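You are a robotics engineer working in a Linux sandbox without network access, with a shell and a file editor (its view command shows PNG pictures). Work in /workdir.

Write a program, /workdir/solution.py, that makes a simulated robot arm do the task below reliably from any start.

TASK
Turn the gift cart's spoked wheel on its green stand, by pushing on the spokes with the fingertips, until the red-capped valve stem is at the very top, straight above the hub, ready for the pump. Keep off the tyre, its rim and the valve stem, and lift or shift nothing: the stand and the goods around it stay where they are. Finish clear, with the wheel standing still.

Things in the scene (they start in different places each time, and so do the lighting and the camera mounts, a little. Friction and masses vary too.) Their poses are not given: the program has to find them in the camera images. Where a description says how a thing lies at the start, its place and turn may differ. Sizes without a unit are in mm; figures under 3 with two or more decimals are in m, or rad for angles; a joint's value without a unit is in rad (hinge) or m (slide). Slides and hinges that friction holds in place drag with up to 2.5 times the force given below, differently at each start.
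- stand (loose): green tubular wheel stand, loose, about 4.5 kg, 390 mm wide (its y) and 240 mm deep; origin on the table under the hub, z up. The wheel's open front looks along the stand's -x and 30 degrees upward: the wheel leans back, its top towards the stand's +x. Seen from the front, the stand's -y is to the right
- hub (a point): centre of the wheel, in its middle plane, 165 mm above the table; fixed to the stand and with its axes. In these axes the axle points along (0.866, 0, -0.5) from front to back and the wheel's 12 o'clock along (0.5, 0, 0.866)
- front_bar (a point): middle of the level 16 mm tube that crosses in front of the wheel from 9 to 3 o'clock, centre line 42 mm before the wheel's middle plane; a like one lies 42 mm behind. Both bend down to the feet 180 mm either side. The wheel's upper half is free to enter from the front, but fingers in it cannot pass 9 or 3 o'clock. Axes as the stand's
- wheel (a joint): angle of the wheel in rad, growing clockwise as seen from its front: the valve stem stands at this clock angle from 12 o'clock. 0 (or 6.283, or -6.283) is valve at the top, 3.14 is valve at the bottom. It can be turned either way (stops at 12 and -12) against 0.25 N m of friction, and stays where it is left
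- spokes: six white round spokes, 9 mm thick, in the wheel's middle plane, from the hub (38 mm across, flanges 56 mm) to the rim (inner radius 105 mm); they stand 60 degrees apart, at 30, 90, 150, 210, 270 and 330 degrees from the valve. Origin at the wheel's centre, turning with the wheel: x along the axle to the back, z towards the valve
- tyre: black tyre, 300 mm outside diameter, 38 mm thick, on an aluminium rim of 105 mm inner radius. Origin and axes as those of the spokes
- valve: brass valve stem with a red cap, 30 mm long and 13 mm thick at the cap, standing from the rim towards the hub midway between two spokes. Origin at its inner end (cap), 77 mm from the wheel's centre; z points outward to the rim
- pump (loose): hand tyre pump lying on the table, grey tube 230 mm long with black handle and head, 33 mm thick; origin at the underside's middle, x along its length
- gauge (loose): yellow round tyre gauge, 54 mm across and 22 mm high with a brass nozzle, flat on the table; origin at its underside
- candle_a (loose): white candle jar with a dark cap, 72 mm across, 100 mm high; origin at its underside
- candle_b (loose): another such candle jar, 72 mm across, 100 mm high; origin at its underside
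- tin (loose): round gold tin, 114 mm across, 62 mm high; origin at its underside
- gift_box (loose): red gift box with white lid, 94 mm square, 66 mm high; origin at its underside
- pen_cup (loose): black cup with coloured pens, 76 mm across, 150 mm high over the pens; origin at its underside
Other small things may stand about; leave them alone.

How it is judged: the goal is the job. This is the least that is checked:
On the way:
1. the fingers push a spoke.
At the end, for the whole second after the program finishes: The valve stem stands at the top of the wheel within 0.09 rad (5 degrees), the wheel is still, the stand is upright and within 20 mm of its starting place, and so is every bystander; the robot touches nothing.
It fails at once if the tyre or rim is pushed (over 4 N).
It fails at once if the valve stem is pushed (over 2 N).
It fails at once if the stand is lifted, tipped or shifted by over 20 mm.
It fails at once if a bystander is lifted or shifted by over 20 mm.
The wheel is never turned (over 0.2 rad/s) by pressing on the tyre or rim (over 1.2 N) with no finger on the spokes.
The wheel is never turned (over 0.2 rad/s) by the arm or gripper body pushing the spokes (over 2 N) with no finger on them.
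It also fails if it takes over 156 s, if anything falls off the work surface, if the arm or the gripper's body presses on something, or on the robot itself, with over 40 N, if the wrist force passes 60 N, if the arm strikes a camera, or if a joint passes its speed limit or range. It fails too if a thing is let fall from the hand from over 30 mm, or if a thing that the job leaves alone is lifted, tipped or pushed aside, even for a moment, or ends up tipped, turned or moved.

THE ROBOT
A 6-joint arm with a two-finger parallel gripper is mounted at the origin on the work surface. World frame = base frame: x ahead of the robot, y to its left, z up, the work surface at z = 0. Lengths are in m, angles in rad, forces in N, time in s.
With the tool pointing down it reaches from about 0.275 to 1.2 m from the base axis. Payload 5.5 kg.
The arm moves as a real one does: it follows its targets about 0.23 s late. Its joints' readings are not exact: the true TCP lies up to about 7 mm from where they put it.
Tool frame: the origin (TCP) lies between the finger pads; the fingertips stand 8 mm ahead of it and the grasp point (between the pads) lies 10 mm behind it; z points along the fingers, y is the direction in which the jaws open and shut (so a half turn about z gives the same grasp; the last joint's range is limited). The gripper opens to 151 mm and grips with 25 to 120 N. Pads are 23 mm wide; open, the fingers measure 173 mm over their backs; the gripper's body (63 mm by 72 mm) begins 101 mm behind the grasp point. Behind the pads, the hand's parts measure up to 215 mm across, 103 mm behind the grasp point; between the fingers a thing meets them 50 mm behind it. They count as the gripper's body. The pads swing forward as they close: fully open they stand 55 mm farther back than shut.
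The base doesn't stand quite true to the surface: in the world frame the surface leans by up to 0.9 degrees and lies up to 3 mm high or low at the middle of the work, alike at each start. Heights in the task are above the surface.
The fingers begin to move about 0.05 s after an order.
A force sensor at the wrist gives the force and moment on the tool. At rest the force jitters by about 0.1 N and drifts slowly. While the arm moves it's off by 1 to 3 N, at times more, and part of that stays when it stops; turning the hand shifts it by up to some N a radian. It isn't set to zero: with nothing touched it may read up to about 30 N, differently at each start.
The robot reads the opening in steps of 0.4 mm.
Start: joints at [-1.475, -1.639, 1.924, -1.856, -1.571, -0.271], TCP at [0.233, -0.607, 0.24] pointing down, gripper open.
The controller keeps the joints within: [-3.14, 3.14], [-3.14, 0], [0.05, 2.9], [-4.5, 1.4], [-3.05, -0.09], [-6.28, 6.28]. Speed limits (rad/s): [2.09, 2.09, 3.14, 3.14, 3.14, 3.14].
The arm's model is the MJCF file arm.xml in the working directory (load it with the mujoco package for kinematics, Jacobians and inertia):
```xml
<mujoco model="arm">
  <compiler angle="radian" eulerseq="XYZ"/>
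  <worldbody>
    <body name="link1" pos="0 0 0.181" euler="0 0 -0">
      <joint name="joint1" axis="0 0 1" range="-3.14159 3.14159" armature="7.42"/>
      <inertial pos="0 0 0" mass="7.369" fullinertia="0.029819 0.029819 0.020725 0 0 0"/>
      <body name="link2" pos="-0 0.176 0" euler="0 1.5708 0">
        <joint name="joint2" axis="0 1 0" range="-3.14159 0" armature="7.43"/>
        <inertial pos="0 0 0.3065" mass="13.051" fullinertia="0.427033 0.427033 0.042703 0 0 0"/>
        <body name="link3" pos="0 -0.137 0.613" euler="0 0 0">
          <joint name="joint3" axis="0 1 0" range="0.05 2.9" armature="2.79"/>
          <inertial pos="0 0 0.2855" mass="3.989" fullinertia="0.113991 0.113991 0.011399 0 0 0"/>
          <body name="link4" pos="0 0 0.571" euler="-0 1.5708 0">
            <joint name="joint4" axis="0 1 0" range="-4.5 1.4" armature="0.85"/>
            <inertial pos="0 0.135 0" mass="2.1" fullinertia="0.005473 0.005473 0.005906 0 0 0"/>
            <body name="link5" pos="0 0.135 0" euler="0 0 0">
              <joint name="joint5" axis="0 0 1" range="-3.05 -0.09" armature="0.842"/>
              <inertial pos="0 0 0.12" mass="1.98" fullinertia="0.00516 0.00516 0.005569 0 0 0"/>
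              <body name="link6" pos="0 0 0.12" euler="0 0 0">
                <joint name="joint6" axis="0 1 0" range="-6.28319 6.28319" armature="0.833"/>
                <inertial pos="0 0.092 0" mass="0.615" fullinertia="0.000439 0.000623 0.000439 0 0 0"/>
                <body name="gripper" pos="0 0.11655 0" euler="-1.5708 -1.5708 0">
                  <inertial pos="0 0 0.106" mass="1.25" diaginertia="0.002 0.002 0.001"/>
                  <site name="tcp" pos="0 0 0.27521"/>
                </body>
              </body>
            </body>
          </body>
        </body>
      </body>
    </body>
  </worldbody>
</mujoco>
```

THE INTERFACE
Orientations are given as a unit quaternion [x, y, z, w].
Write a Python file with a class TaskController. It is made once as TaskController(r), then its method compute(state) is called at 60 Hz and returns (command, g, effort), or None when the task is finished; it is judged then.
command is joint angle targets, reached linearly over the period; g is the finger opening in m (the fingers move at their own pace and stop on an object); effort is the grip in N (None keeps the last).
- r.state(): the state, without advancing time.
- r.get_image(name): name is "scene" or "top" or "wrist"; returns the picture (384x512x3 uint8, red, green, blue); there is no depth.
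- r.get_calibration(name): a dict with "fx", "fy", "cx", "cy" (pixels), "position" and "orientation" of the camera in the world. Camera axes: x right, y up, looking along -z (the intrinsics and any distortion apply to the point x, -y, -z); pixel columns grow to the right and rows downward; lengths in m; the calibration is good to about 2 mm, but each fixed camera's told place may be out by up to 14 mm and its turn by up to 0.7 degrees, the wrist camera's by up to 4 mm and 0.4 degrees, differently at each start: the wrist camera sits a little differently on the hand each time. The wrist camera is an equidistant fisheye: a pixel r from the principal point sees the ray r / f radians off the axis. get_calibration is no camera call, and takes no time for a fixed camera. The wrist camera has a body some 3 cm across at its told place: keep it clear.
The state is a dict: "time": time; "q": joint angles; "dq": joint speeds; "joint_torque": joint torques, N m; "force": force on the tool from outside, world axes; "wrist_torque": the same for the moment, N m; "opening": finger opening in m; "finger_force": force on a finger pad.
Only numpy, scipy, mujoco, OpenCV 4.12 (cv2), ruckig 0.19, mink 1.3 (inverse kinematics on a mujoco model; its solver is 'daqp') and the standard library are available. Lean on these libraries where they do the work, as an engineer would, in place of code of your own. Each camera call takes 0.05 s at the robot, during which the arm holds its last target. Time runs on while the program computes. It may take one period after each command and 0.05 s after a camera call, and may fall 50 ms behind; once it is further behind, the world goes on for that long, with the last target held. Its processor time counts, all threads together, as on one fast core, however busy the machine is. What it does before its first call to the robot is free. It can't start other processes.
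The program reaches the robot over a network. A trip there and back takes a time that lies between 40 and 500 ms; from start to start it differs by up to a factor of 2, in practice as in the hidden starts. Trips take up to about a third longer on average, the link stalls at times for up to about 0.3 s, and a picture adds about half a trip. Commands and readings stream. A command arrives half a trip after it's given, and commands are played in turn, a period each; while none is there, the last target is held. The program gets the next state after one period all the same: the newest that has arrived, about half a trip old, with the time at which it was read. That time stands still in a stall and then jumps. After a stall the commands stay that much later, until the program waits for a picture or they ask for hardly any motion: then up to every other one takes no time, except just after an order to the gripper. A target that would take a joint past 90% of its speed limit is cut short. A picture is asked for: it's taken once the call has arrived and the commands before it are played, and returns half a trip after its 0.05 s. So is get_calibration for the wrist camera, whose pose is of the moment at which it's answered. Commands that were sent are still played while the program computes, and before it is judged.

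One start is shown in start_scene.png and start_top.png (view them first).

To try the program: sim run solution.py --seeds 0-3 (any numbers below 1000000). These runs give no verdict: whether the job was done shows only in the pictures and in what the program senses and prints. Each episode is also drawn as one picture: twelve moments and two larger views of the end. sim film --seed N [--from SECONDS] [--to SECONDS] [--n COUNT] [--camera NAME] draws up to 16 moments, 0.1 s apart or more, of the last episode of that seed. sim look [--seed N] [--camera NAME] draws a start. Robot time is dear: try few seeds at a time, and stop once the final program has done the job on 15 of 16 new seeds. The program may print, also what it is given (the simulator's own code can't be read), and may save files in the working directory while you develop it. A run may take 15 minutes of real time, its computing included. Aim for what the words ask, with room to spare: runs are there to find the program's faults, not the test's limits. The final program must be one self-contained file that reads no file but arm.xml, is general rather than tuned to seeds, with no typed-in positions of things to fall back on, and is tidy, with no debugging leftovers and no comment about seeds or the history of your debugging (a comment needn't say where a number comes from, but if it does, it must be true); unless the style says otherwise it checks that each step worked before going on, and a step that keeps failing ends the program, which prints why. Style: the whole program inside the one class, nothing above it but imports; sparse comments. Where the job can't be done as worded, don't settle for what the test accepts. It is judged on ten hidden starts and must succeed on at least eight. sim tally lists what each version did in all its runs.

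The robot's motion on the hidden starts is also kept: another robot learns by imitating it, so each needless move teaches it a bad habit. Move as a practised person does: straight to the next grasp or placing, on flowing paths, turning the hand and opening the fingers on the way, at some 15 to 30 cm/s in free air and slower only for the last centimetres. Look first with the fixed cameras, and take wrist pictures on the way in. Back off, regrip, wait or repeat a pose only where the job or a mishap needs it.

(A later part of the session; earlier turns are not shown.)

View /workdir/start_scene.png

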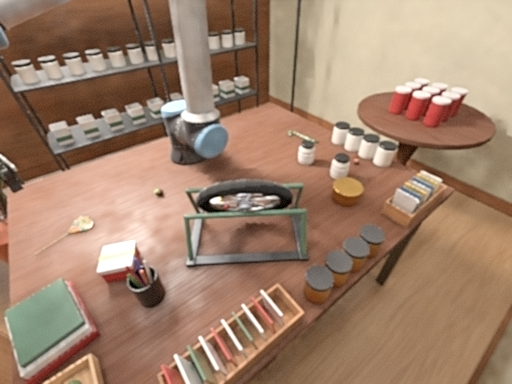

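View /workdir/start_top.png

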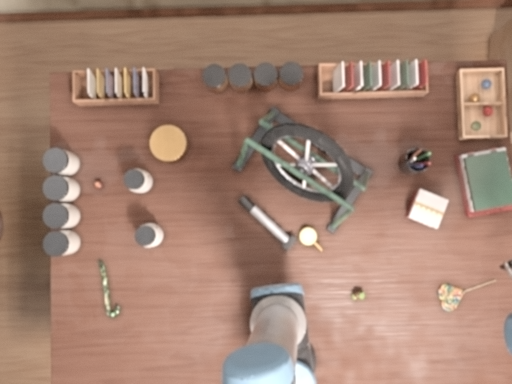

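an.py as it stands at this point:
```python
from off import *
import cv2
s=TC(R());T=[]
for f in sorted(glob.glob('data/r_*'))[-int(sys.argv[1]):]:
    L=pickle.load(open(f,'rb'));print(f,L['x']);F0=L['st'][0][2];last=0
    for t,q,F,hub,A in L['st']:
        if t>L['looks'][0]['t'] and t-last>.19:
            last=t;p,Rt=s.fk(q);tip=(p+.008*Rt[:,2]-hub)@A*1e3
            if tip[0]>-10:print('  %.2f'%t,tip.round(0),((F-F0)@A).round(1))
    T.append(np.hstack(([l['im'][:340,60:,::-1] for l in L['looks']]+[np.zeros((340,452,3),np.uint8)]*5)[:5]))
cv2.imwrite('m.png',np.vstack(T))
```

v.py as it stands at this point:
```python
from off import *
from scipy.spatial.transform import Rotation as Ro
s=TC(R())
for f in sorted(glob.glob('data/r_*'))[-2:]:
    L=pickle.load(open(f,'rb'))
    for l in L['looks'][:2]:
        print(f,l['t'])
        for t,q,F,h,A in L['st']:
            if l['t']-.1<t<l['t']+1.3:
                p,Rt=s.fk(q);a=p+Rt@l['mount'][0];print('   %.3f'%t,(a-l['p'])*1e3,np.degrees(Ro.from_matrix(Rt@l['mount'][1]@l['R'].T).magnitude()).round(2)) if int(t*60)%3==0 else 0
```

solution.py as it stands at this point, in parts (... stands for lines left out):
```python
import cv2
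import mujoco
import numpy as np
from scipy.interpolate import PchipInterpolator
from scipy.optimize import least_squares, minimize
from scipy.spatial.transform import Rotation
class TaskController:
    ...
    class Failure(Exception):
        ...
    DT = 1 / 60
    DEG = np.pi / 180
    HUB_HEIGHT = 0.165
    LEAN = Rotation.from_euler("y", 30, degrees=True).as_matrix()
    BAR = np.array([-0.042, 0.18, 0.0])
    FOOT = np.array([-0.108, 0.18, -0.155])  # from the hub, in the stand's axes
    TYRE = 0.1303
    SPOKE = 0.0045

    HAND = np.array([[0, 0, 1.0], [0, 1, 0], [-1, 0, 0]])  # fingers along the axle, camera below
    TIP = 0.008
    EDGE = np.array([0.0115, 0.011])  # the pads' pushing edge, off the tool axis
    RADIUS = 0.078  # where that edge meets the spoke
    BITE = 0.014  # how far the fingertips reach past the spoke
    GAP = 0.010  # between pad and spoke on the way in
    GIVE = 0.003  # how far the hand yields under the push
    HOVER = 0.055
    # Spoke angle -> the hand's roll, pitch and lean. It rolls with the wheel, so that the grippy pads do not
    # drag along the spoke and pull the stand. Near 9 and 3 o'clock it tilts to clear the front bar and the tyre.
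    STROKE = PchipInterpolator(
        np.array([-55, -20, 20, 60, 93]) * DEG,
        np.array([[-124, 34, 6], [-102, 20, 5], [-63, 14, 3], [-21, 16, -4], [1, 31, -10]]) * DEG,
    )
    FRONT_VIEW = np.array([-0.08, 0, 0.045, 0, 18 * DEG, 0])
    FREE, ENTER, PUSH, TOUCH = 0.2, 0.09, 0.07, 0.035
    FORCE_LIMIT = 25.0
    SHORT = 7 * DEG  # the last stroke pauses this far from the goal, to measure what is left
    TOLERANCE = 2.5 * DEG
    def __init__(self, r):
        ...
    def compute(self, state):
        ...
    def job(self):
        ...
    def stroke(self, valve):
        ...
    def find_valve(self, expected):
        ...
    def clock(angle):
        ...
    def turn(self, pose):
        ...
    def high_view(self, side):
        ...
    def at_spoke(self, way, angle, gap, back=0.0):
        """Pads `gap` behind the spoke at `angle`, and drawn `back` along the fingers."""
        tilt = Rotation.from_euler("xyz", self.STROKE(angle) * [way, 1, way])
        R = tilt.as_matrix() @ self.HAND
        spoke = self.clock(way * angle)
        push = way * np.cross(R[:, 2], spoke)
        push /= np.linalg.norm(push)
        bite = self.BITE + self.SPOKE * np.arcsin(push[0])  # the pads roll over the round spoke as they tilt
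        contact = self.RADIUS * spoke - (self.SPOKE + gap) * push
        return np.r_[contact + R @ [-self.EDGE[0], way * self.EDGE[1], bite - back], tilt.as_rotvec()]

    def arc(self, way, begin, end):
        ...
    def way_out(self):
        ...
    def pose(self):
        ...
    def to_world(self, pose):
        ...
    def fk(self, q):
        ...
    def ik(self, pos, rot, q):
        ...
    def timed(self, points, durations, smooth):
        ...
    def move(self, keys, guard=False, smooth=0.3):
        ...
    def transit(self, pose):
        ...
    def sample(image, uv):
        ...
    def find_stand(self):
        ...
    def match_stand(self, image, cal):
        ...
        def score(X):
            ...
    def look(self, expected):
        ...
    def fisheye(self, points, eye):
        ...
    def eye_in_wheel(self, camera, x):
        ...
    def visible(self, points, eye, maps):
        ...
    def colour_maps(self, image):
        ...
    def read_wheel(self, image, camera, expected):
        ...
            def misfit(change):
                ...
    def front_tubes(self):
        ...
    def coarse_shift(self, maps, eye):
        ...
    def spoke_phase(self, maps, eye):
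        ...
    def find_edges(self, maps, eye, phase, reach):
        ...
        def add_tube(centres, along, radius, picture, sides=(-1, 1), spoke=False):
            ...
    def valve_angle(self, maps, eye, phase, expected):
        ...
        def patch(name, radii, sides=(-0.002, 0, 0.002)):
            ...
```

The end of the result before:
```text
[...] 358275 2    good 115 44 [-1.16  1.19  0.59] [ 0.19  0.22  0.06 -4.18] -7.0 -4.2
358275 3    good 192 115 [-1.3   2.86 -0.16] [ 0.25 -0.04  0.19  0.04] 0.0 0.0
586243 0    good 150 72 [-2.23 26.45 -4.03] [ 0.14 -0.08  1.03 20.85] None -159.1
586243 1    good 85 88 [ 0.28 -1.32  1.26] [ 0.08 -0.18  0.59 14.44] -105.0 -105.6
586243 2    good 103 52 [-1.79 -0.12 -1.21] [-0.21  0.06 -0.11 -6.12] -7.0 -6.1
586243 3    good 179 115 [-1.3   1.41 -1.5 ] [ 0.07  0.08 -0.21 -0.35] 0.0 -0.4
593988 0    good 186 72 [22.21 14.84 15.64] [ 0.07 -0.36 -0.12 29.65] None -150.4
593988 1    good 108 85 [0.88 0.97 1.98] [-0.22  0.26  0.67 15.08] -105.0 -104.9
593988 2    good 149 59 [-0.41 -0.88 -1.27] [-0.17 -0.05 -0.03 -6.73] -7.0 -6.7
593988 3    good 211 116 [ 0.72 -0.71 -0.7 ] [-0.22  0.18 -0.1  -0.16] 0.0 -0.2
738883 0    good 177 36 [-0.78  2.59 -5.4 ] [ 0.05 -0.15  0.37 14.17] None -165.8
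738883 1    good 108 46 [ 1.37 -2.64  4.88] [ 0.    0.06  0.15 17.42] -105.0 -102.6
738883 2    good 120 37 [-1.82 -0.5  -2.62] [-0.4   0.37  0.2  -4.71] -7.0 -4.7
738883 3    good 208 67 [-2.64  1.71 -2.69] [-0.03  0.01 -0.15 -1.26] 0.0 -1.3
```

```bash
cd /workdir; python - <<'E'
s=open('solution.py').read()
def rep(a,b):
    global s
    assert s.count(a)==1,a
    s=s.replace(a,b)
rep("        bite = self.BITE + self.SPOKE * np.arcsin(push[0])  # the pads roll over the round spoke as they tilt\n",
"        # As they tilt, the pads roll over the round spoke, and ease back so as not to wedge it along the axle.\n        bite = self.BITE + (self.SPOKE + 0.004) * np.arcsin(push[0])\n")
rep("BITE = 0.014","BITE = 0.015")
open('solution.py','w').write(s)
E
python paths.py | head -4; sim run dev.py --seeds 0,20,22 | grep -v -e drawn -e Valve; python an.py 3
```

```text
-179 14.183333333333334 3.05 {'fb': 5, 'rb': 15, 'tyre': 10, 'rim': 13, 'hub': 10}
-141 13.116666666666667 3.05 {'fb': 5, 'rb': 15, 'tyre': 10, 'rim': 13, 'hub': 10}
-139 10.4 3.05 {'fb': 5, 'rb': 15, 'tyre': 10, 'rim': 10, 'hub': 10}
-110 9.566666666666666 3.05 {'fb': 5, 'rb': 15, 'tyre': 10, 'rim': 13, 'hub': 10}
seed 0: ran (16.12 s, 0.28 s of it while the program computed)
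  peaks (forces smoothed over 0.04 s; joint_speed as a share of its limit): {'wrist_N': 13.92, 'joint_speed': 0.56}
  printed:
    top [ 0.635 -0.074  0.043] 1.24
     look t=4.3 exp None got 116.8 [-4.1 -6.  -4.2]
     look t=10.1 exp 7.0 got 8.7 [-2.  -0.   0.6]
     look t=13.3 exp 0.0 got 0.3 [-1.8 -1.9  0.4]
    Done: the valve is at the top.
    STAND MOVED mm [(0.7, 1.0), (0.5, 1.0)]
seed 20: ran (18.72 s, 0.22 s of it while the program computed)
  peaks (forces smoothed over 0.04 s; joint_speed as a share of its limit): {'wrist_N': 16.09, 'joint_speed': 0.48}
  printed:
    top [0.516 0.043 4.146] 1.23
     look t=5.5 exp None got 127.8 [-5.9 -1.2 -0.5]
     look t=11.8 exp 7.0 got 6.6 [-0.6 -1.3 -0.7]
     look t=15.3 exp 0.0 got 0.2 [ 0.3 -1.5  1.9]
    Done: the valve is at the top.
    STAND MOVED mm [(9.8, 0.68), (0.7, 0.99)]
seed 22: ran (22.94 s, 0.25 s of it while the program computed)
  peaks (forces smoothed over 0.04 s; joint_speed as a share of its limit): {'wrist_N': 13.39, 'joint_speed': 0.54}
  printed:
    top [ 0.486 -0.099  2.553] 1.27
     look t=4.4 exp None got 173.7 [4.4 2.2 0. ]
     look t=11.5 exp 105.0 got 106.9 [-2.1 -0.1 -3.1]
     look t=16.2 exp 7.0 got 8.0 [-2.   1.  -0.3]
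     look t=19.6 exp 0.0 got 0.4 [-1.7  1.6 -0.5]
    Done: the valve is at the top.
    STAND MOVED mm [(3.4, 1.0), (4.7, 0.96)]
3 run
data/r_1799218433181175397.pkl [ 0.63 -0.07  0.04]
  7.58 [  2. -55.  46.] [ 0.1 -2.1 -1.6]
  7.78 [  8. -52.  47.] [-0.6 -2.2 -1.3]
  7.97 [  9. -47.  49.] [-7.  -9.9 -3.8]
  8.17 [ 10. -40.  54.] [-12.4 -10.6  -3.4]
  8.36 [ 11. -29.  60.] [-10.  -12.   -2.3]
  8.59 [ 11. -14.  64.] [ -4.9 -11.   -1.5]
  8.79 [12.  0. 66.] [ -0.1 -10.8   0.6]
  8.99 [13. 14. 65.] [  3.  -11.4   1.9]
  9.18 [13. 27. 61.] [  8.3 -10.7   2.9]
  9.38 [14. 39. 55.] [ 8.5 -9.4  5.4]
  9.57 [15. 49. 47.] [ 9.3 -6.2  7.7]
  9.78 [16. 58. 37.] [ 9.5 -1.1  9.9]
  9.97 [17. 64. 27.] [8.2 1.6 9. ]
  10.78 [17. 68. 17.] [10.9  1.1  9.3]
  10.97 [17. 68. 17.] [10.9  0.8  9.4]
  11.17 [17. 68. 17.] [10.8  1.   9.3]
  11.37 [17. 68. 17.] [10.4  1.   9.3]
  11.57 [17. 69. 13.] [8.1 3.4 9.5]
  11.77 [18. 70.  8.] [6.  2.9 9.1]
  11.97 [18. 70.  6.] [5.6 3.6 8.6]
  12.16 [18. 70.  6.] [ 0.7 -1.8  1.2]
  12.35 [17. 70. 10.] [ 1.4 -1.5  0.7]
  12.54 [ 7. 68. 18.] [ 0.9 -1.4  1. ]
data/r_1799218435184418051.pkl [0.52 0.04 4.15]
  9.06 [ -8. -64.  38.] [ 0.   0.  -0.8]
  9.29 [  4. -63.  35.] [-0.1 -0.3 -0.8]
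  9.49 [  7. -59.  38.] [-2.3 -5.1 -3.4]
  9.69 [  8. -53.  43.] [-11.7 -10.1  -1. ]
  9.89 [  9. -45.  50.] [-11.8  -9.9  -0.2]
  10.09 [ 10. -34.  57.] [-8.8 -9.2 -0.2]
  10.29 [ 11. -21.  62.] [-6.3 -9.1  0.4]
  10.48 [12. -8. 65.] [-3.7 -9.5  2.6]
  10.68 [12.  5. 65.] [-1.1 -9.2  2.9]
  10.88 [13. 19. 63.] [ 1.2 -7.6  5.4]
  11.07 [14. 29. 60.] [ 3.8 -8.   5.4]
  11.27 [15. 40. 54.] [ 4.9 -6.5  7.7]
  11.47 [16. 51. 45.] [ 6.7 -2.8  9.1]
  11.67 [17. 59. 34.] [ 9.4 -0.7 10. ]
  12.69 [18. 67. 16.] [11.5 -2.3  9.5]
  13.04 [18. 67. 16.] [11.5 -2.3  9.2]
  13.23 [18. 67. 16.] [11.5 -2.3  9.2]
  13.43 [18. 67. 16.] [11.6 -2.3  9.4]
  13.62 [18. 67. 16.] [11.1 -2.6  9.4]
  13.82 [18. 68. 13.] [11.9 -1.1  9.5]
  14.02 [18. 69.  9.] [12.9 -0.6  9.3]
  14.21 [18. 69.  8.] [13.  -0.6  9.4]
  14.40 [18. 69.  8.] [ 8.9 -0.5  6.1]
  14.60 [18. 69. 10.] [1.3 0.7 1. ]
  14.81 [11. 68. 18.] [2.2 0.7 0.6]
  15.01 [-8. 65. 30.] [1.8 0.9 0.3]
data/r_1799218441308795529.pkl [ 0.49 -0.1   2.55]
  8.24 [  2. -52.  50.] [ 0.2 -0.7  0.6]
  8.44 [  8. -48.  50.] [ 0.7 -0.4  0.2]
  8.64 [  9. -43.  52.] [-2.8 -9.1 -0.9]
  8.84 [ 10. -34.  57.] [-3.3 -8.6  2.4]
  9.04 [ 11. -22.  62.] [ 1.3 -8.8  3.7]
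  9.24 [12. -9. 65.] [ 4.8 -9.3  5.7]
  9.44 [13.  5. 66.] [ 4.3 -7.7  5.9]
  9.63 [14. 18. 64.] [ 5.2 -5.5  7.3]
  9.82 [14. 29. 60.] [ 5.8 -3.6  8.5]
  10.02 [15. 35. 58.] [ 5.8 -3.9  7.2]
  10.21 [15. 37. 57.] [ 6.1 -4.4  6.6]
  10.41 [14. 37. 59.] [ 0.4  0.1 -0. ]
  10.61 [ 7. 35. 63.] [0.3 0.6 0.6]
  10.80 [-5. 34. 67.] [0.4 0.5 0.9]
  13.94 [  2. -45.  55.] [ 0.5 -0.4  0.8]
  14.13 [  8. -42.  55.] [ 0.2 -0.1  0.7]
  14.38 [ 10. -35.  57.] [ 0.2 -8.  -1.3]
  14.57 [ 11. -27.  61.] [ 0.9 -9.8  3.1]
  14.78 [ 12. -14.  65.] [ 3.4 -8.6  8.7]
  14.97 [13. -1. 66.] [ 5.5 -7.1  8.9]
  15.23 [14. 17. 64.] [ 5.3 -4.   9.3]
  15.43 [14. 27. 61.] [ 5.6 -2.  11.6]
  15.63 [15. 38. 56.] [ 5.3 -0.4 12.4]
  15.82 [16. 49. 48.] [ 5.3  1.2 10.9]
  16.11 [17. 61. 33.] [ 5.2  6.1 11.6]
  17.06 [18. 68. 16.] [6.6 5.1 9.3]
  17.29 [18. 68. 16.] [6.6 5.2 9.3]
  17.50 [18. 68. 16.] [6.5 4.9 9.2]
  17.70 [18. 68. 16.] [6.6 5.1 9.1]
  17.90 [18. 68. 16.] [5.9 4.8 9. ]
  18.09 [18. 69. 13.] [5.3 5.4 9. ]
  18.29 [18. 70.  8.] [5.4 5.8 8.8]
  18.48 [18. 70.  6.] [4.6 5.5 8.1]
  18.73 [19. 70.  7.] [-0.3  0.2 -0. ]
  18.93 [15. 69. 13.] [ 0.8  0.5 -0.4]
  19.13 [ 1. 67. 23.] [-0.1  0.9  0.5]
```

```bash
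cd /workdir; python - <<'E'
s=open('solution.py').read()
i=s.index("        # As they tilt, the pads");j=s.index("        contact = ")
s=s[:i]+'''        # As they tilt, the pads roll over the round spoke. Early in a stroke they also ease back, or they wedge it.
        bite = self.BITE + self.SPOKE * np.arcsin(push[0]) + 0.004 * max(push[0] - 0.2, 0)
'''+s[j:]
s=s.replace("BITE = 0.015","BITE = 0.014")
open('solution.py','w').write(s)
E
sim run dev.py --seeds 0,20,22 | grep -v -e drawn -e Valve; sed -n 1,215p solution.py
```

```text
seed 0: ran (16.11 s, 0.27 s of it while the program computed)
  peaks (forces smoothed over 0.04 s; joint_speed as a share of its limit): {'wrist_N': 15.3, 'joint_speed': 0.56}
  printed:
    top [ 0.635 -0.074  0.043] 1.24
     look t=4.3 exp None got 116.8 [-4.1 -6.  -4.2]
     look t=10.1 exp 7.0 got 7.8 [-1.4 -0.1  1. ]
     look t=13.3 exp 0.0 got 0.4 [-1.3 -2.1  0.7]
    Done: the valve is at the top.
    STAND MOVED mm [(0.0, 1.0), (0.0, 1.0)]
seed 20: ran (18.72 s, 0.27 s of it while the program computed)
  peaks (forces smoothed over 0.04 s; joint_speed as a share of its limit): {'wrist_N': 16.22, 'joint_speed': 0.48}
  printed:
    top [0.516 0.043 4.146] 1.23
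     look t=5.5 exp None got 127.8 [-5.9 -1.2 -0.5]
     look t=11.9 exp 7.0 got 5.9 [-0.5 -1.4 -0.6]
     look t=15.3 exp 0.0 got 0.0 [ 0.4 -1.6  2. ]
    Done: the valve is at the top.
    STAND MOVED mm [(9.8, 0.68), (0.0, 1.0)]
seed 22: ran (22.94 s, 0.27 s of it while the program computed)
  peaks (forces smoothed over 0.04 s; joint_speed as a share of its limit): {'wrist_N': 13.0, 'joint_speed': 0.54}
  printed:
    top [ 0.486 -0.099  2.553] 1.27
     look t=4.4 exp None got 173.7 [4.4 2.2 0. ]
     look t=11.5 exp 105.0 got 105.5 [-1.3 -1.2 -1.8]
     look t=16.2 exp 7.0 got 6.2 [ 0.5 -0.   0.6]
     look t=19.6 exp 0.0 got -0.0 [0.7 0.7 0.7]
    Done: the valve is at the top.
    STAND MOVED mm [(0.0, 1.0), (1.1, 0.97)]
3 run
import cv2
import mujoco
import numpy as np
from scipy.interpolate import PchipInterpolator
from scipy.optimize import least_squares, minimize
from scipy.spatial.transform import Rotation


class TaskController:
    """Turns the wheel by pushing a spoke with the shut fingertips, in one or two strokes.

    Wheel frame: origin at the hub, x along the axle to the back, z to 12 o'clock; it does not turn.
    A hand pose in it is a 6-vector: fingertip position, then rotation vector from HAND.
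    """

    class Failure(Exception):
        pass

    DT = 1 / 60
    DEG = np.pi / 180

    HUB_HEIGHT = 0.165
    LEAN = Rotation.from_euler("y", 30, degrees=True).as_matrix()
    BAR = np.array([-0.042, 0.18, 0.0])
    FOOT = np.array([-0.108, 0.18, -0.155])  # from the hub, in the stand's axes
    TYRE = 0.1303
    SPOKE = 0.0045

    HAND = np.array([[0, 0, 1.0], [0, 1, 0], [-1, 0, 0]])  # fingers along the axle, camera below
    TIP = 0.008
    EDGE = np.array([0.0115, 0.011])  # the pads' pushing edge, off the tool axis
    RADIUS = 0.078  # where that edge meets the spoke
    BITE = 0.014  # how far the fingertips reach past the spoke
    GAP = 0.010  # between pad and spoke on the way in
    GIVE = 0.003  # how far the hand yields under the push
    HOVER = 0.055
    # Spoke angle -> the hand's roll, pitch and lean. It rolls with the wheel, so that the grippy pads do not
    # drag along the spoke and pull the stand. Near 9 and 3 o'clock it tilts to clear the front bar and the tyre.
    STROKE = PchipInterpolator(
        np.array([-55, -20, 20, 60, 93]) * DEG,
        np.array([[-124, 34, 6], [-102, 20, 5], [-63, 14, 3], [-21, 16, -4], [1, 31, -10]]) * DEG,
    )
    FRONT_VIEW = np.array([-0.08, 0, 0.045, 0, 18 * DEG, 0])

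    FREE, ENTER, PUSH, TOUCH = 0.2, 0.09, 0.07, 0.035
    FORCE_LIMIT = 25.0
    SHORT = 7 * DEG  # the last stroke pauses this far from the goal, to measure what is left
    TOLERANCE = 2.5 * DEG

    def __init__(self, r):
        self.model = mujoco.MjModel.from_xml_path("arm.xml")
        self.data = mujoco.MjData(self.model)
        self.r = r
        self.state = r.state()
        self.q = np.array(self.state["q"])
        self.steps = self.job()

    def compute(self, state):
        self.state = state
        try:
            self.q = next(self.steps)
        except StopIteration:
            return None
        except self.Failure as why:
            print("Stopped:", why)
            return None
        return self.q, 0.0, 30.0

    # The job

    def job(self):
        self.lens = self.r.get_calibration("wrist")
        p, R = self.fk(self.q)
        self.mount = R.T @ (self.lens["position"] - p), R.T @ Rotation.from_quat(self.lens["orientation"]).as_matrix()
        self.find_stand()
        yield from self.transit(self.FRONT_VIEW)
        valve = yield from self.find_valve(None)
        strokes = 0
        while abs(valve) > self.TOLERANCE:
            if strokes == 6:
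                yield from self.move([(self.FRONT_VIEW, self.FREE)])
                raise self.Failure(f"the valve is still at {valve / self.DEG:.1f} deg after {strokes} strokes")
            expected = yield from self.stroke(valve)
            valve = yield from self.find_valve(expected)
            strokes += 1
        print("Done: the valve is at the top.")

    def stroke(self, valve):
        """Pushes the valve towards the top and comes out again. Returns where it should now be, or None.

        Angles here count in the direction of the push. The fingers never enter the valve's own sector.
        """
        way, start = -np.sign(valve), -abs(valve)
        lead = next(a for a in np.array([-30, 90, 150]) * self.DEG if start + a > -50 * self.DEG)
        last = lead < 120 * self.DEG
        begin = start + lead
        end = max(lead - self.SHORT, begin) if last else 45 * self.DEG

        way_in = [(self.at_spoke(way, begin, self.GAP, self.HOVER), self.FREE),
                  (self.at_spoke(way, begin, self.GAP, -0.002), self.ENTER)]
        ok = yield from self.move(way_in + self.arc(way, begin, end), guard=True, smooth=0.35)
        expected = way * (end - lead)

        for _ in range(3 if ok and last else 0):
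            seen = yield from self.look(expected)
            now = expected if seen is None else seen["valve"]
            ok = now is not None and abs(now - expected) < 1.2 * self.SHORT
            if not ok:
                break
            rest = np.clip(-way * now, 0, lead + self.SHORT - end)
            ok = yield from self.move(self.arc(way, end, end + rest), guard=True, smooth=0.25)
            end, expected = end + rest, 0.0
            was_touching = abs(now - valve) > self.DEG
            if was_touching or not ok:
                break

        if not ok:
            print("The stroke did not go as planned: backing out to look again.")
        if ok and not last:
            after = self.at_spoke(way, end - 60 * self.DEG, self.GAP, self.HOVER + 0.01)
        else:
            after = self.high_view(1 if self.pose()[1] > 0 else -1)
        yield from self.move(self.way_out() + [(after, self.FREE)])
        return expected if ok else None

    def find_valve(self, expected):
        """With the hand clear of the wheel: updates the wheel frame and returns the valve's clock angle."""
        for view in (None, self.high_view(1), self.high_view(-1), self.FRONT_VIEW):
            if view is not None:
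                yield from self.move([(view, self.FREE)])
            seen = yield from self.look(expected)
            if seen is None:
                continue
            if expected is None:
                self.hub, self.axes = seen["hub"], seen["axes"]
            else:
                self.hub = (self.hub + seen["hub"]) / 2
            if seen["valve"] is not None:
                print(f"Valve at {seen['valve'] / self.DEG:.1f} deg.")
                return seen["valve"]
        raise self.Failure("the wrist camera cannot make out the wheel and its valve")

    # Hand poses

    @staticmethod
    def clock(angle):
        angle = np.asarray(angle, float)
        return np.stack([0 * angle, -np.sin(angle), np.cos(angle)], -1)

    def turn(self, pose):
        return Rotation.from_rotvec(pose[3:]).as_matrix() @ self.HAND

    def high_view(self, side):
        return np.array([-0.08, 0.06 * side, 0.11, 0, 28 * self.DEG, 5 * self.DEG * side])

    def at_spoke(self, way, angle, gap, back=0.0):
        """Pads `gap` behind the spoke at `angle`, and drawn `back` along the fingers."""
        tilt = Rotation.from_euler("xyz", self.STROKE(angle) * [way, 1, way])
        R = tilt.as_matrix() @ self.HAND
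        spoke = self.clock(way * angle)
        push = way * np.cross(R[:, 2], spoke)
        push /= np.linalg.norm(push)
        # As they tilt, the pads roll over the round spoke. Early in a stroke they also ease back, or they wedge it.
        bite = self.BITE + self.SPOKE * np.arcsin(push[0]) + 0.004 * max(push[0] - 0.2, 0)
        contact = self.RADIUS * spoke - (self.SPOKE + gap) * push
        return np.r_[contact + R @ [-self.EDGE[0], way * self.EDGE[1], bite - back], tilt.as_rotvec()]

    def arc(self, way, begin, end):
        angles = np.linspace(begin, end, 2 + int((end - begin) / (3 * self.DEG)))
        slow = np.minimum(angles - begin, end - angles) < 5 * self.DEG
        return [(self.at_spoke(way, a, -self.GIVE), self.TOUCH if s else self.PUSH) for a, s in zip(angles, slow)]

    def way_out(self):
        """Off the spoke first, then back along the fingers."""
        pose = self.pose()
        R = self.turn(pose)
        steps = ((0.006, 0, self.TOUCH), (0.007, 0.005, self.TOUCH), (0.009, self.HOVER, 1.5 * self.ENTER))
        return [(pose - np.r_[R @ [off, 0, back], 0, 0, 0], speed) for off, back, speed in steps]

    def pose(self):
        p, R = self.fk(self.q)
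        tilt = Rotation.from_matrix(self.axes.T @ R @ self.HAND.T)
        return np.r_[(p + self.TIP * R[:, 2] - self.hub) @ self.axes, tilt.as_rotvec()]

    def to_world(self, pose):
        R = self.axes @ self.turn(pose)
        return self.hub + self.axes @ pose[:3] - self.TIP * R[:, 2], R

    # Motion

    def fk(self, q):
        self.data.qpos[:] = q
        mujoco.mj_kinematics(self.model, self.data)
        return self.data.site_xpos[0].copy(), self.data.site_xmat[0].reshape(3, 3).copy()

    def ik(self, pos, rot, q):
        q, jac = q.copy(), np.zeros((6, 6))
        low, high = self.model.jnt_range.T
        for _ in range(100):
            p, R = self.fk(q)
            error = np.r_[pos - p, Rotation.from_matrix(rot @ R.T).as_rotvec()]
            if np.abs(error).max() < 2e-5 and np.all((low < q) & (q < high)):
                return q
            mujoco.mj_comPos(self.model, self.data)
            mujoco.mj_jacSite(self.model, self.data, jac[:3], jac[3:], 0)
            step = np.linalg.solve(jac.T @ jac + 1e-5 * np.eye(6), jac.T @ error)
            q += step / max(1, np.abs(step).max() / 0.3)
        raise self.Failure("the wheel is out of reach")

    def timed(self, points, durations, smooth):
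        """Samples a polyline once a period, with its corners, start and stop rounded over `smooth` seconds."""
        t = np.r_[0, np.cumsum(durations + 1e-6)]
        window = np.hanning(int(smooth / self.DT) + 2)
        pad = len(window) * self.DT
        ticks = np.arange(-pad + 2 * self.DT, t[-1] + pad, self.DT)
```

```bash
cd /workdir; cat > v.py <<'E'
exec(open('paths.py').read().split('for v in')[0])
def sd(p,a,b):
    u=np.clip((p-a)@(b-a)/((b-a)@(b-a)),0,1);return np.linalg.norm(p-a-u*(b-a)),u
for yaw in np.arange(-3.14,3.14,.3):
  o=[]
  for dx in(-.07,.08):
   for y in(-.16,.18):
    for v in(-139.5,139.5):
      s=setup(.55+.06*np.cos(yaw)+dx,y,yaw)
      try:L,n=job(s,np.radians(v))
      except Exception as e:print('FAIL',dx,y,yaw,e);continue
      for q in L[::6]:
        p,Rt=s.fk(q);X=s.data.xpos.copy();cam=p+Rt@[.098,-.011,-.216]
        o.append([*sd(cam,X[3],X[4]),sd(cam,X[4],X[5])[0],q[4],dx,y,v,abs(q[5]),abs(np.diff(L,axis=0)*60/[2.09,2.09,3.14,3.14,3.14,3.14]).max()])
  o=np.array(o);print(round(yaw,2),o[o[:,0].argmin(),:7].round(3).tolist(),o[:,2].min().round(3),o[:,7:].max(0))
E
python v.py
```

```text
-3.14 [0.197, 1.0, 0.196, -1.723, -0.07, -0.16, 139.5] 0.177 [2.72 0.59]
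-2.84 [0.18, 1.0, 0.165, -1.991, -0.07, -0.16, -139.5] 0.165 [2.95 0.6 ]
-2.54 [0.156, 1.0, 0.151, -2.049, -0.07, -0.16, -139.5] 0.151 [3.19 0.6 ]
-2.24 [0.136, 1.0, 0.135, -2.147, -0.07, -0.16, -139.5] 0.135 [3.46 0.61]
-1.94 [0.119, 1.0, 0.119, -2.245, -0.07, -0.16, -139.5] 0.119 [3.75 0.62]
-1.64 [0.11, 1.0, 0.11, -2.273, -0.07, -0.16, -139.5] 0.11 [4.06 0.61]
-1.34 [0.114, 1.0, 0.114, -2.223, 0.08, -0.16, -139.5] 0.114 [4.39 0.61]
-1.04 [0.11, 1.0, 0.11, -2.271, 0.08, 0.18, -139.5] 0.11 [4.73 0.61]
-0.74 [0.114, 1.0, 0.114, -2.225, -0.07, 0.18, -139.5] 0.114 [5.08 0.59]
-0.44 [0.14, 1.0, 0.14, -2.002, -0.07, 0.18, -139.5] 0.14 [5.46 0.59]
-0.14 [0.18, 1.0, 0.17, -1.72, -0.07, 0.18, -139.5] 0.169 [5.09 0.63]
0.16 [0.207, 1.0, 0.177, -1.598, 0.08, 0.18, -139.5] 0.177 [5.44 0.65]
0.46 [0.218, 1.0, 0.186, -1.393, 0.08, 0.18, -139.5] 0.177 [4.74 0.65]
0.76 [0.235, 1.0, 0.201, -1.221, 0.08, 0.18, -139.5] 0.177 [4.39 0.66]
1.06 [0.255, 1.0, 0.219, -1.098, 0.08, 0.18, -139.5] 0.177 [4.05 0.66]
1.36 [0.248, 1.0, 0.187, -1.113, -0.07, -0.16, 139.5] 0.177 [3.72 0.64]
1.66 [0.237, 1.0, 0.189, -1.211, -0.07, -0.16, 139.5] 0.177 [3.4  0.63]
1.96 [0.225, 1.0, 0.193, -1.31, -0.07, -0.16, 139.5] 0.178 [3.12 0.61]
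2.26 [0.214, 1.0, 0.197, -1.408, -0.07, -0.16, 139.5] 0.182 [2.86 0.6 ]
2.56 [0.205, 1.0, 0.197, -1.515, -0.07, -0.16, 139.5] 0.189 [2.63 0.59]
2.86 [0.199, 1.0, 0.196, -1.623, -0.07, -0.16, 139.5] 0.185 [2.53 0.58]
```

```bash
cd /workdir; sim run solution.py --seeds 100-107 | grep -v printed
```

```text
seed 100: ran (16.82 s, 0.44 s of it while the program computed)
  peaks (forces smoothed over 0.04 s; joint_speed as a share of its limit): {'wrist_N': 12.05, 'joint_speed': 0.45}
    Valve at -104.9 deg.
    Valve at -0.4 deg.
    Done: the valve is at the top.
seed 101: ran (21.8 s, 0.36 s of it while the program computed)
  peaks (forces smoothed over 0.04 s; joint_speed as a share of its limit): {'wrist_N': 14.12, 'joint_speed': 0.52}
    Valve at 147.2 deg.
    Valve at 105.7 deg.
    Valve at 0.5 deg.
    Done: the valve is at the top.
seed 102: ran (21.9 s, 0.33 s of it while the program computed)
  peaks (forces smoothed over 0.04 s; joint_speed as a share of its limit): {'wrist_N': 11.22, 'joint_speed': 0.54}
    Valve at -150.8 deg.
    Valve at -105.9 deg.
    Valve at -0.5 deg.
    Done: the valve is at the top.
seed 103: ran (15.47 s, 0.17 s of it while the program computed)
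  peaks (forces smoothed over 0.04 s; joint_speed as a share of its limit): {'wrist_N': 8.54, 'joint_speed': 0.55}
    Valve at -123.3 deg.
    Valve at 0.0 deg.
    Done: the valve is at the top.
seed 104: ran (21.24 s, 0.43 s of it while the program computed)
  peaks (forces smoothed over 0.04 s; joint_speed as a share of its limit): {'wrist_N': 13.35, 'joint_speed': 0.56}
    Valve at 159.9 deg.
    Valve at 105.7 deg.
    Valve at 0.4 deg.
    Done: the valve is at the top.
seed 105: ran (22.54 s, 0.52 s of it while the program computed)
  peaks (forces smoothed over 0.04 s; joint_speed as a share of its limit): {'wrist_N': 16.26, 'joint_speed': 0.51}
    Valve at 163.4 deg.
    Valve at 102.2 deg.
    Valve at 1.2 deg.
    Done: the valve is at the top.
seed 106: ran (15.46 s, 0.23 s of it while the program computed)
  peaks (forces smoothed over 0.04 s; joint_speed as a share of its limit): {'wrist_N': 7.06, 'joint_speed': 0.53}
    Valve at -106.2 deg.
    Valve at -0.3 deg.
    Done: the valve is at the top.
seed 107: ran (22.95 s, 0.42 s of it while the program computed)
  peaks (forces smoothed over 0.04 s; joint_speed as a share of its limit): {'wrist_N': 9.9, 'joint_speed': 0.54}
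    Valve at 178.8 deg.
    Valve at 104.0 deg.
    Valve at -0.1 deg.
    Done: the valve is at the top.
seed 100 drawn, picture: /workdir/pics/film_59_100.png
seed 101 drawn, picture: /workdir/pics/film_59_101.png
seed 102 drawn, picture: /workdir/pics/film_59_102.png
seed 103 drawn, picture: /workdir/pics/film_59_103.png
seed 104 drawn, picture: /workdir/pics/film_59_104.png
seed 105 drawn, picture: /workdir/pics/film_59_105.png
seed 106 drawn, picture: /workdir/pics/film_59_106.png
seed 107 drawn, picture: /workdir/pics/film_59_107.png
8 run
```

```bash
cd /workdir; sim run solution.py --seeds 108-115 | grep -v printed; cat > chk.py <<'E'
import subprocess,cv2,numpy as np,glob
O=[];W=[]
for s in range(100,116):
    f=subprocess.run(f'sim film --seed {s} --camera top --n 2',shell=True,capture_output=True,text=True).stdout.split()[-1]
    I=cv2.imread(f);a,b=I[:,:600],I[:,600:]
    d=np.dstack([cv2.cvtColor(a,6),cv2.cvtColor(a,6),cv2.cvtColor(b,6)]);O.append(d[80:340,90:530])
    W.append(cv2.imread(sorted(glob.glob(f'pics/film_*_{s}.png'))[-1])[700:1000,120:480])
for n,T in(('m',O),('m2',W)):cv2.imwrite(n+'.png',np.vstack([np.hstack(T[i:i+4]) for i in range(0,16,4)]))
E
python chk.py
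```

View /workdir/m.png

View /workdir/m2.png

```text
seed 108: ran (18.11 s, 0.34 s of it while the program computed)
  peaks (forces smoothed over 0.04 s; joint_speed as a share of its limit): {'wrist_N': 14.04, 'joint_speed': 0.5}
    Valve at 138.4 deg.
    Valve at 0.5 deg.
    Done: the valve is at the top.
seed 109: ran (16.39 s, 0.28 s of it while the program computed)
  peaks (forces smoothed over 0.04 s; joint_speed as a share of its limit): {'wrist_N': 16.23, 'joint_speed': 0.52}
    Valve at 121.1 deg.
    Valve at 0.8 deg.
    Done: the valve is at the top.
seed 110: ran (22.9 s, 0.25 s of it while the program computed)
  peaks (forces smoothed over 0.04 s; joint_speed as a share of its limit): {'wrist_N': 9.28, 'joint_speed': 0.55}
    Valve at -171.6 deg.
    Valve at -106.6 deg.
    Valve at -0.0 deg.
    Done: the valve is at the top.
seed 111: ran (16.28 s, 0.14 s of it while the program computed)
  peaks (forces smoothed over 0.04 s; joint_speed as a share of its limit): {'wrist_N': 9.8, 'joint_speed': 0.56}
    Valve at -137.4 deg.
    Valve at -0.3 deg.
    Done: the valve is at the top.
seed 112: ran (16.67 s, 0.2 s of it while the program computed)
  peaks (forces smoothed over 0.04 s; joint_speed as a share of its limit): {'wrist_N': 10.63, 'joint_speed': 0.52}
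    Valve at 112.8 deg.
    Valve at 0.4 deg.
    Done: the valve is at the top.
seed 113: ran (22.94 s, 0.35 s of it while the program computed)
  peaks (forces smoothed over 0.04 s; joint_speed as a share of its limit): {'wrist_N': 12.75, 'joint_speed': 0.53}
    Valve at 173.6 deg.
    Valve at 102.7 deg.
    Valve at 0.5 deg.
    Done: the valve is at the top.
seed 114: ran (20.17 s, 0.39 s of it while the program computed)
  peaks (forces smoothed over 0.04 s; joint_speed as a share of its limit): {'wrist_N': 11.19, 'joint_speed': 0.53}
    Valve at -163.1 deg.
    Valve at -106.5 deg.
    Valve at 0.4 deg.
    Done: the valve is at the top.
seed 115: ran (15.52 s, 0.23 s of it while the program computed)
  peaks (forces smoothed over 0.04 s; joint_speed as a share of its limit): {'wrist_N': 11.59, 'joint_speed': 0.55}
    Valve at 100.5 deg.
    Valve at 0.2 deg.
    Done: the valve is at the top.
seed 108 drawn, picture: /workdir/pics/film_67_108.png
seed 109 drawn, picture: /workdir/pics/film_67_109.png
seed 110 drawn, picture: /workdir/pics/film_67_110.png
seed 111 drawn, picture: /workdir/pics/film_67_111.png
seed 112 drawn, picture: /workdir/pics/film_67_112.png
seed 113 drawn, picture: /workdir/pics/film_67_113.png
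seed 114 drawn, picture: /workdir/pics/film_67_114.png
seed 115 drawn, picture: /workdir/pics/film_67_115.png
8 run
```

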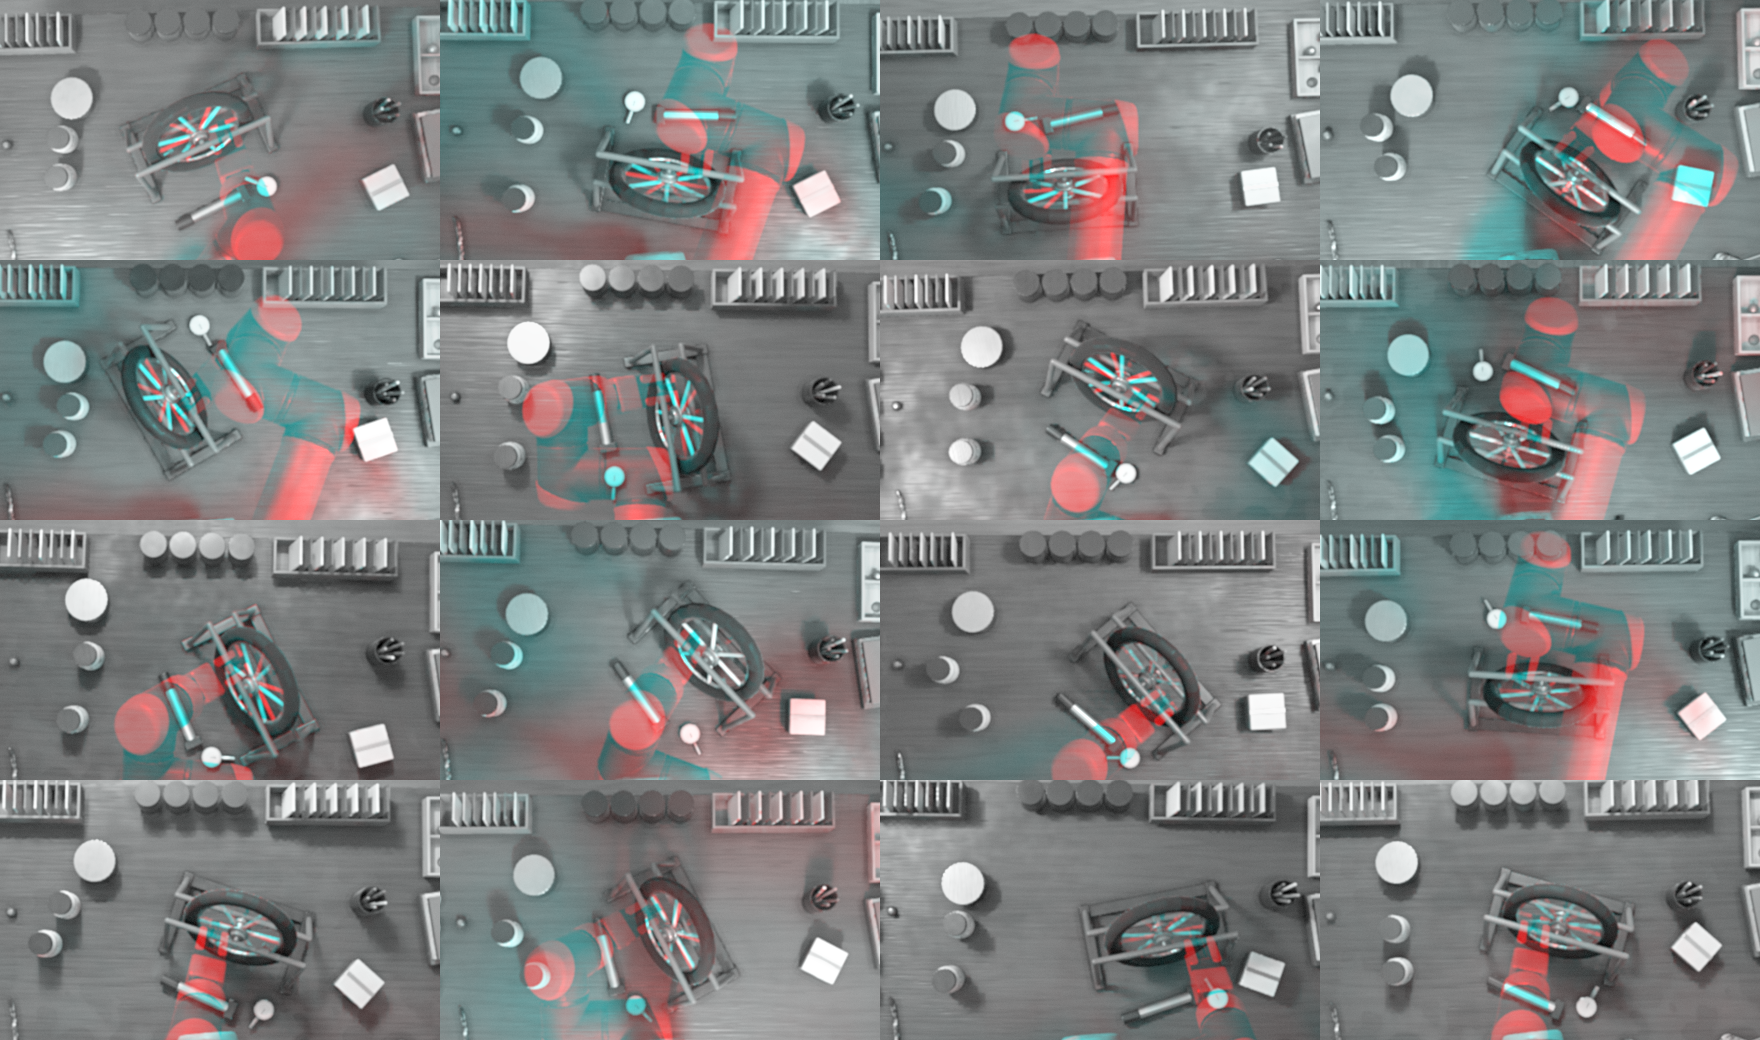

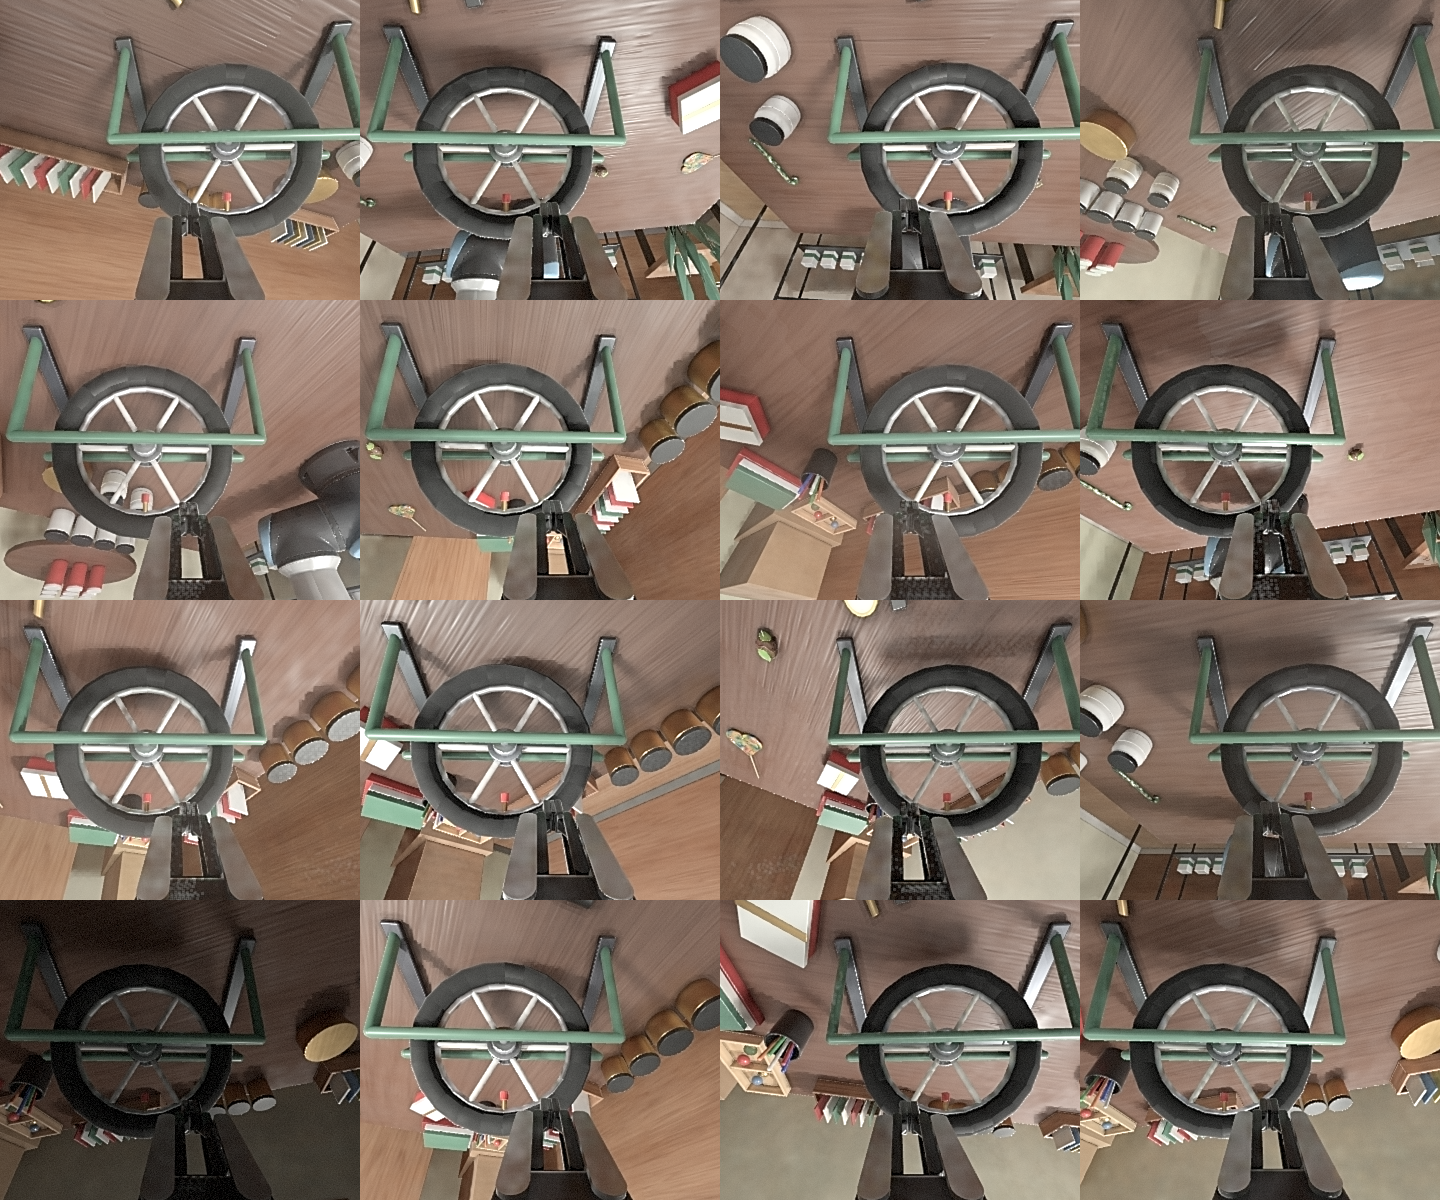

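```bash
cd /workdir; sim tally solution.py; mkdir -p dev && mv an.py base.py cap.py cap2.py chk.py clr.py dbg.py dev.py dev2.py kin.py off.py paths.py top.py v.py wf.py m*.png data dev/; grep -n -i -E "seed|pickle|open\(" solution.py; ls
```

```text
version 1, cap.py: 12 runs, on seeds 0-11; peak wrist force 0 N, highest fall 0 mm, largest shift of a thing to be left alone 0 mm
version 2, cap2.py: 1 runs, on seeds 0; peak wrist force 1 N, highest fall 0 mm, largest shift of a thing to be left alone 0 mm
version 3, base.py: 10 runs, on seeds 1-10; peak wrist force 2 N, highest fall 0 mm, largest shift of a thing to be left alone 0 mm
version 4, dev.py: 4 runs, on seeds 0-3; peak wrist force 16 N, highest fall 0 mm, largest shift of a thing to be left alone 14 mm
version 5, dev.py: 22 runs, on seeds 0-3,6,20-23,30-33; peak wrist force 19 N, highest fall 0 mm, largest shift of a thing to be left alone 5 mm
version 6, dev2.py: 2 runs, on seeds 1,22; peak wrist force 13 N, highest fall 0 mm, largest shift of a thing to be left alone 1 mm
version 7, solution.py as it stands: 16 runs, on seeds 100-115; peak wrist force 16 N, highest fall 0 mm, largest shift of a thing to be left alone 4 mm
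arm.xml
dev
pics
solution.py
start_scene.png
start_top.png
```

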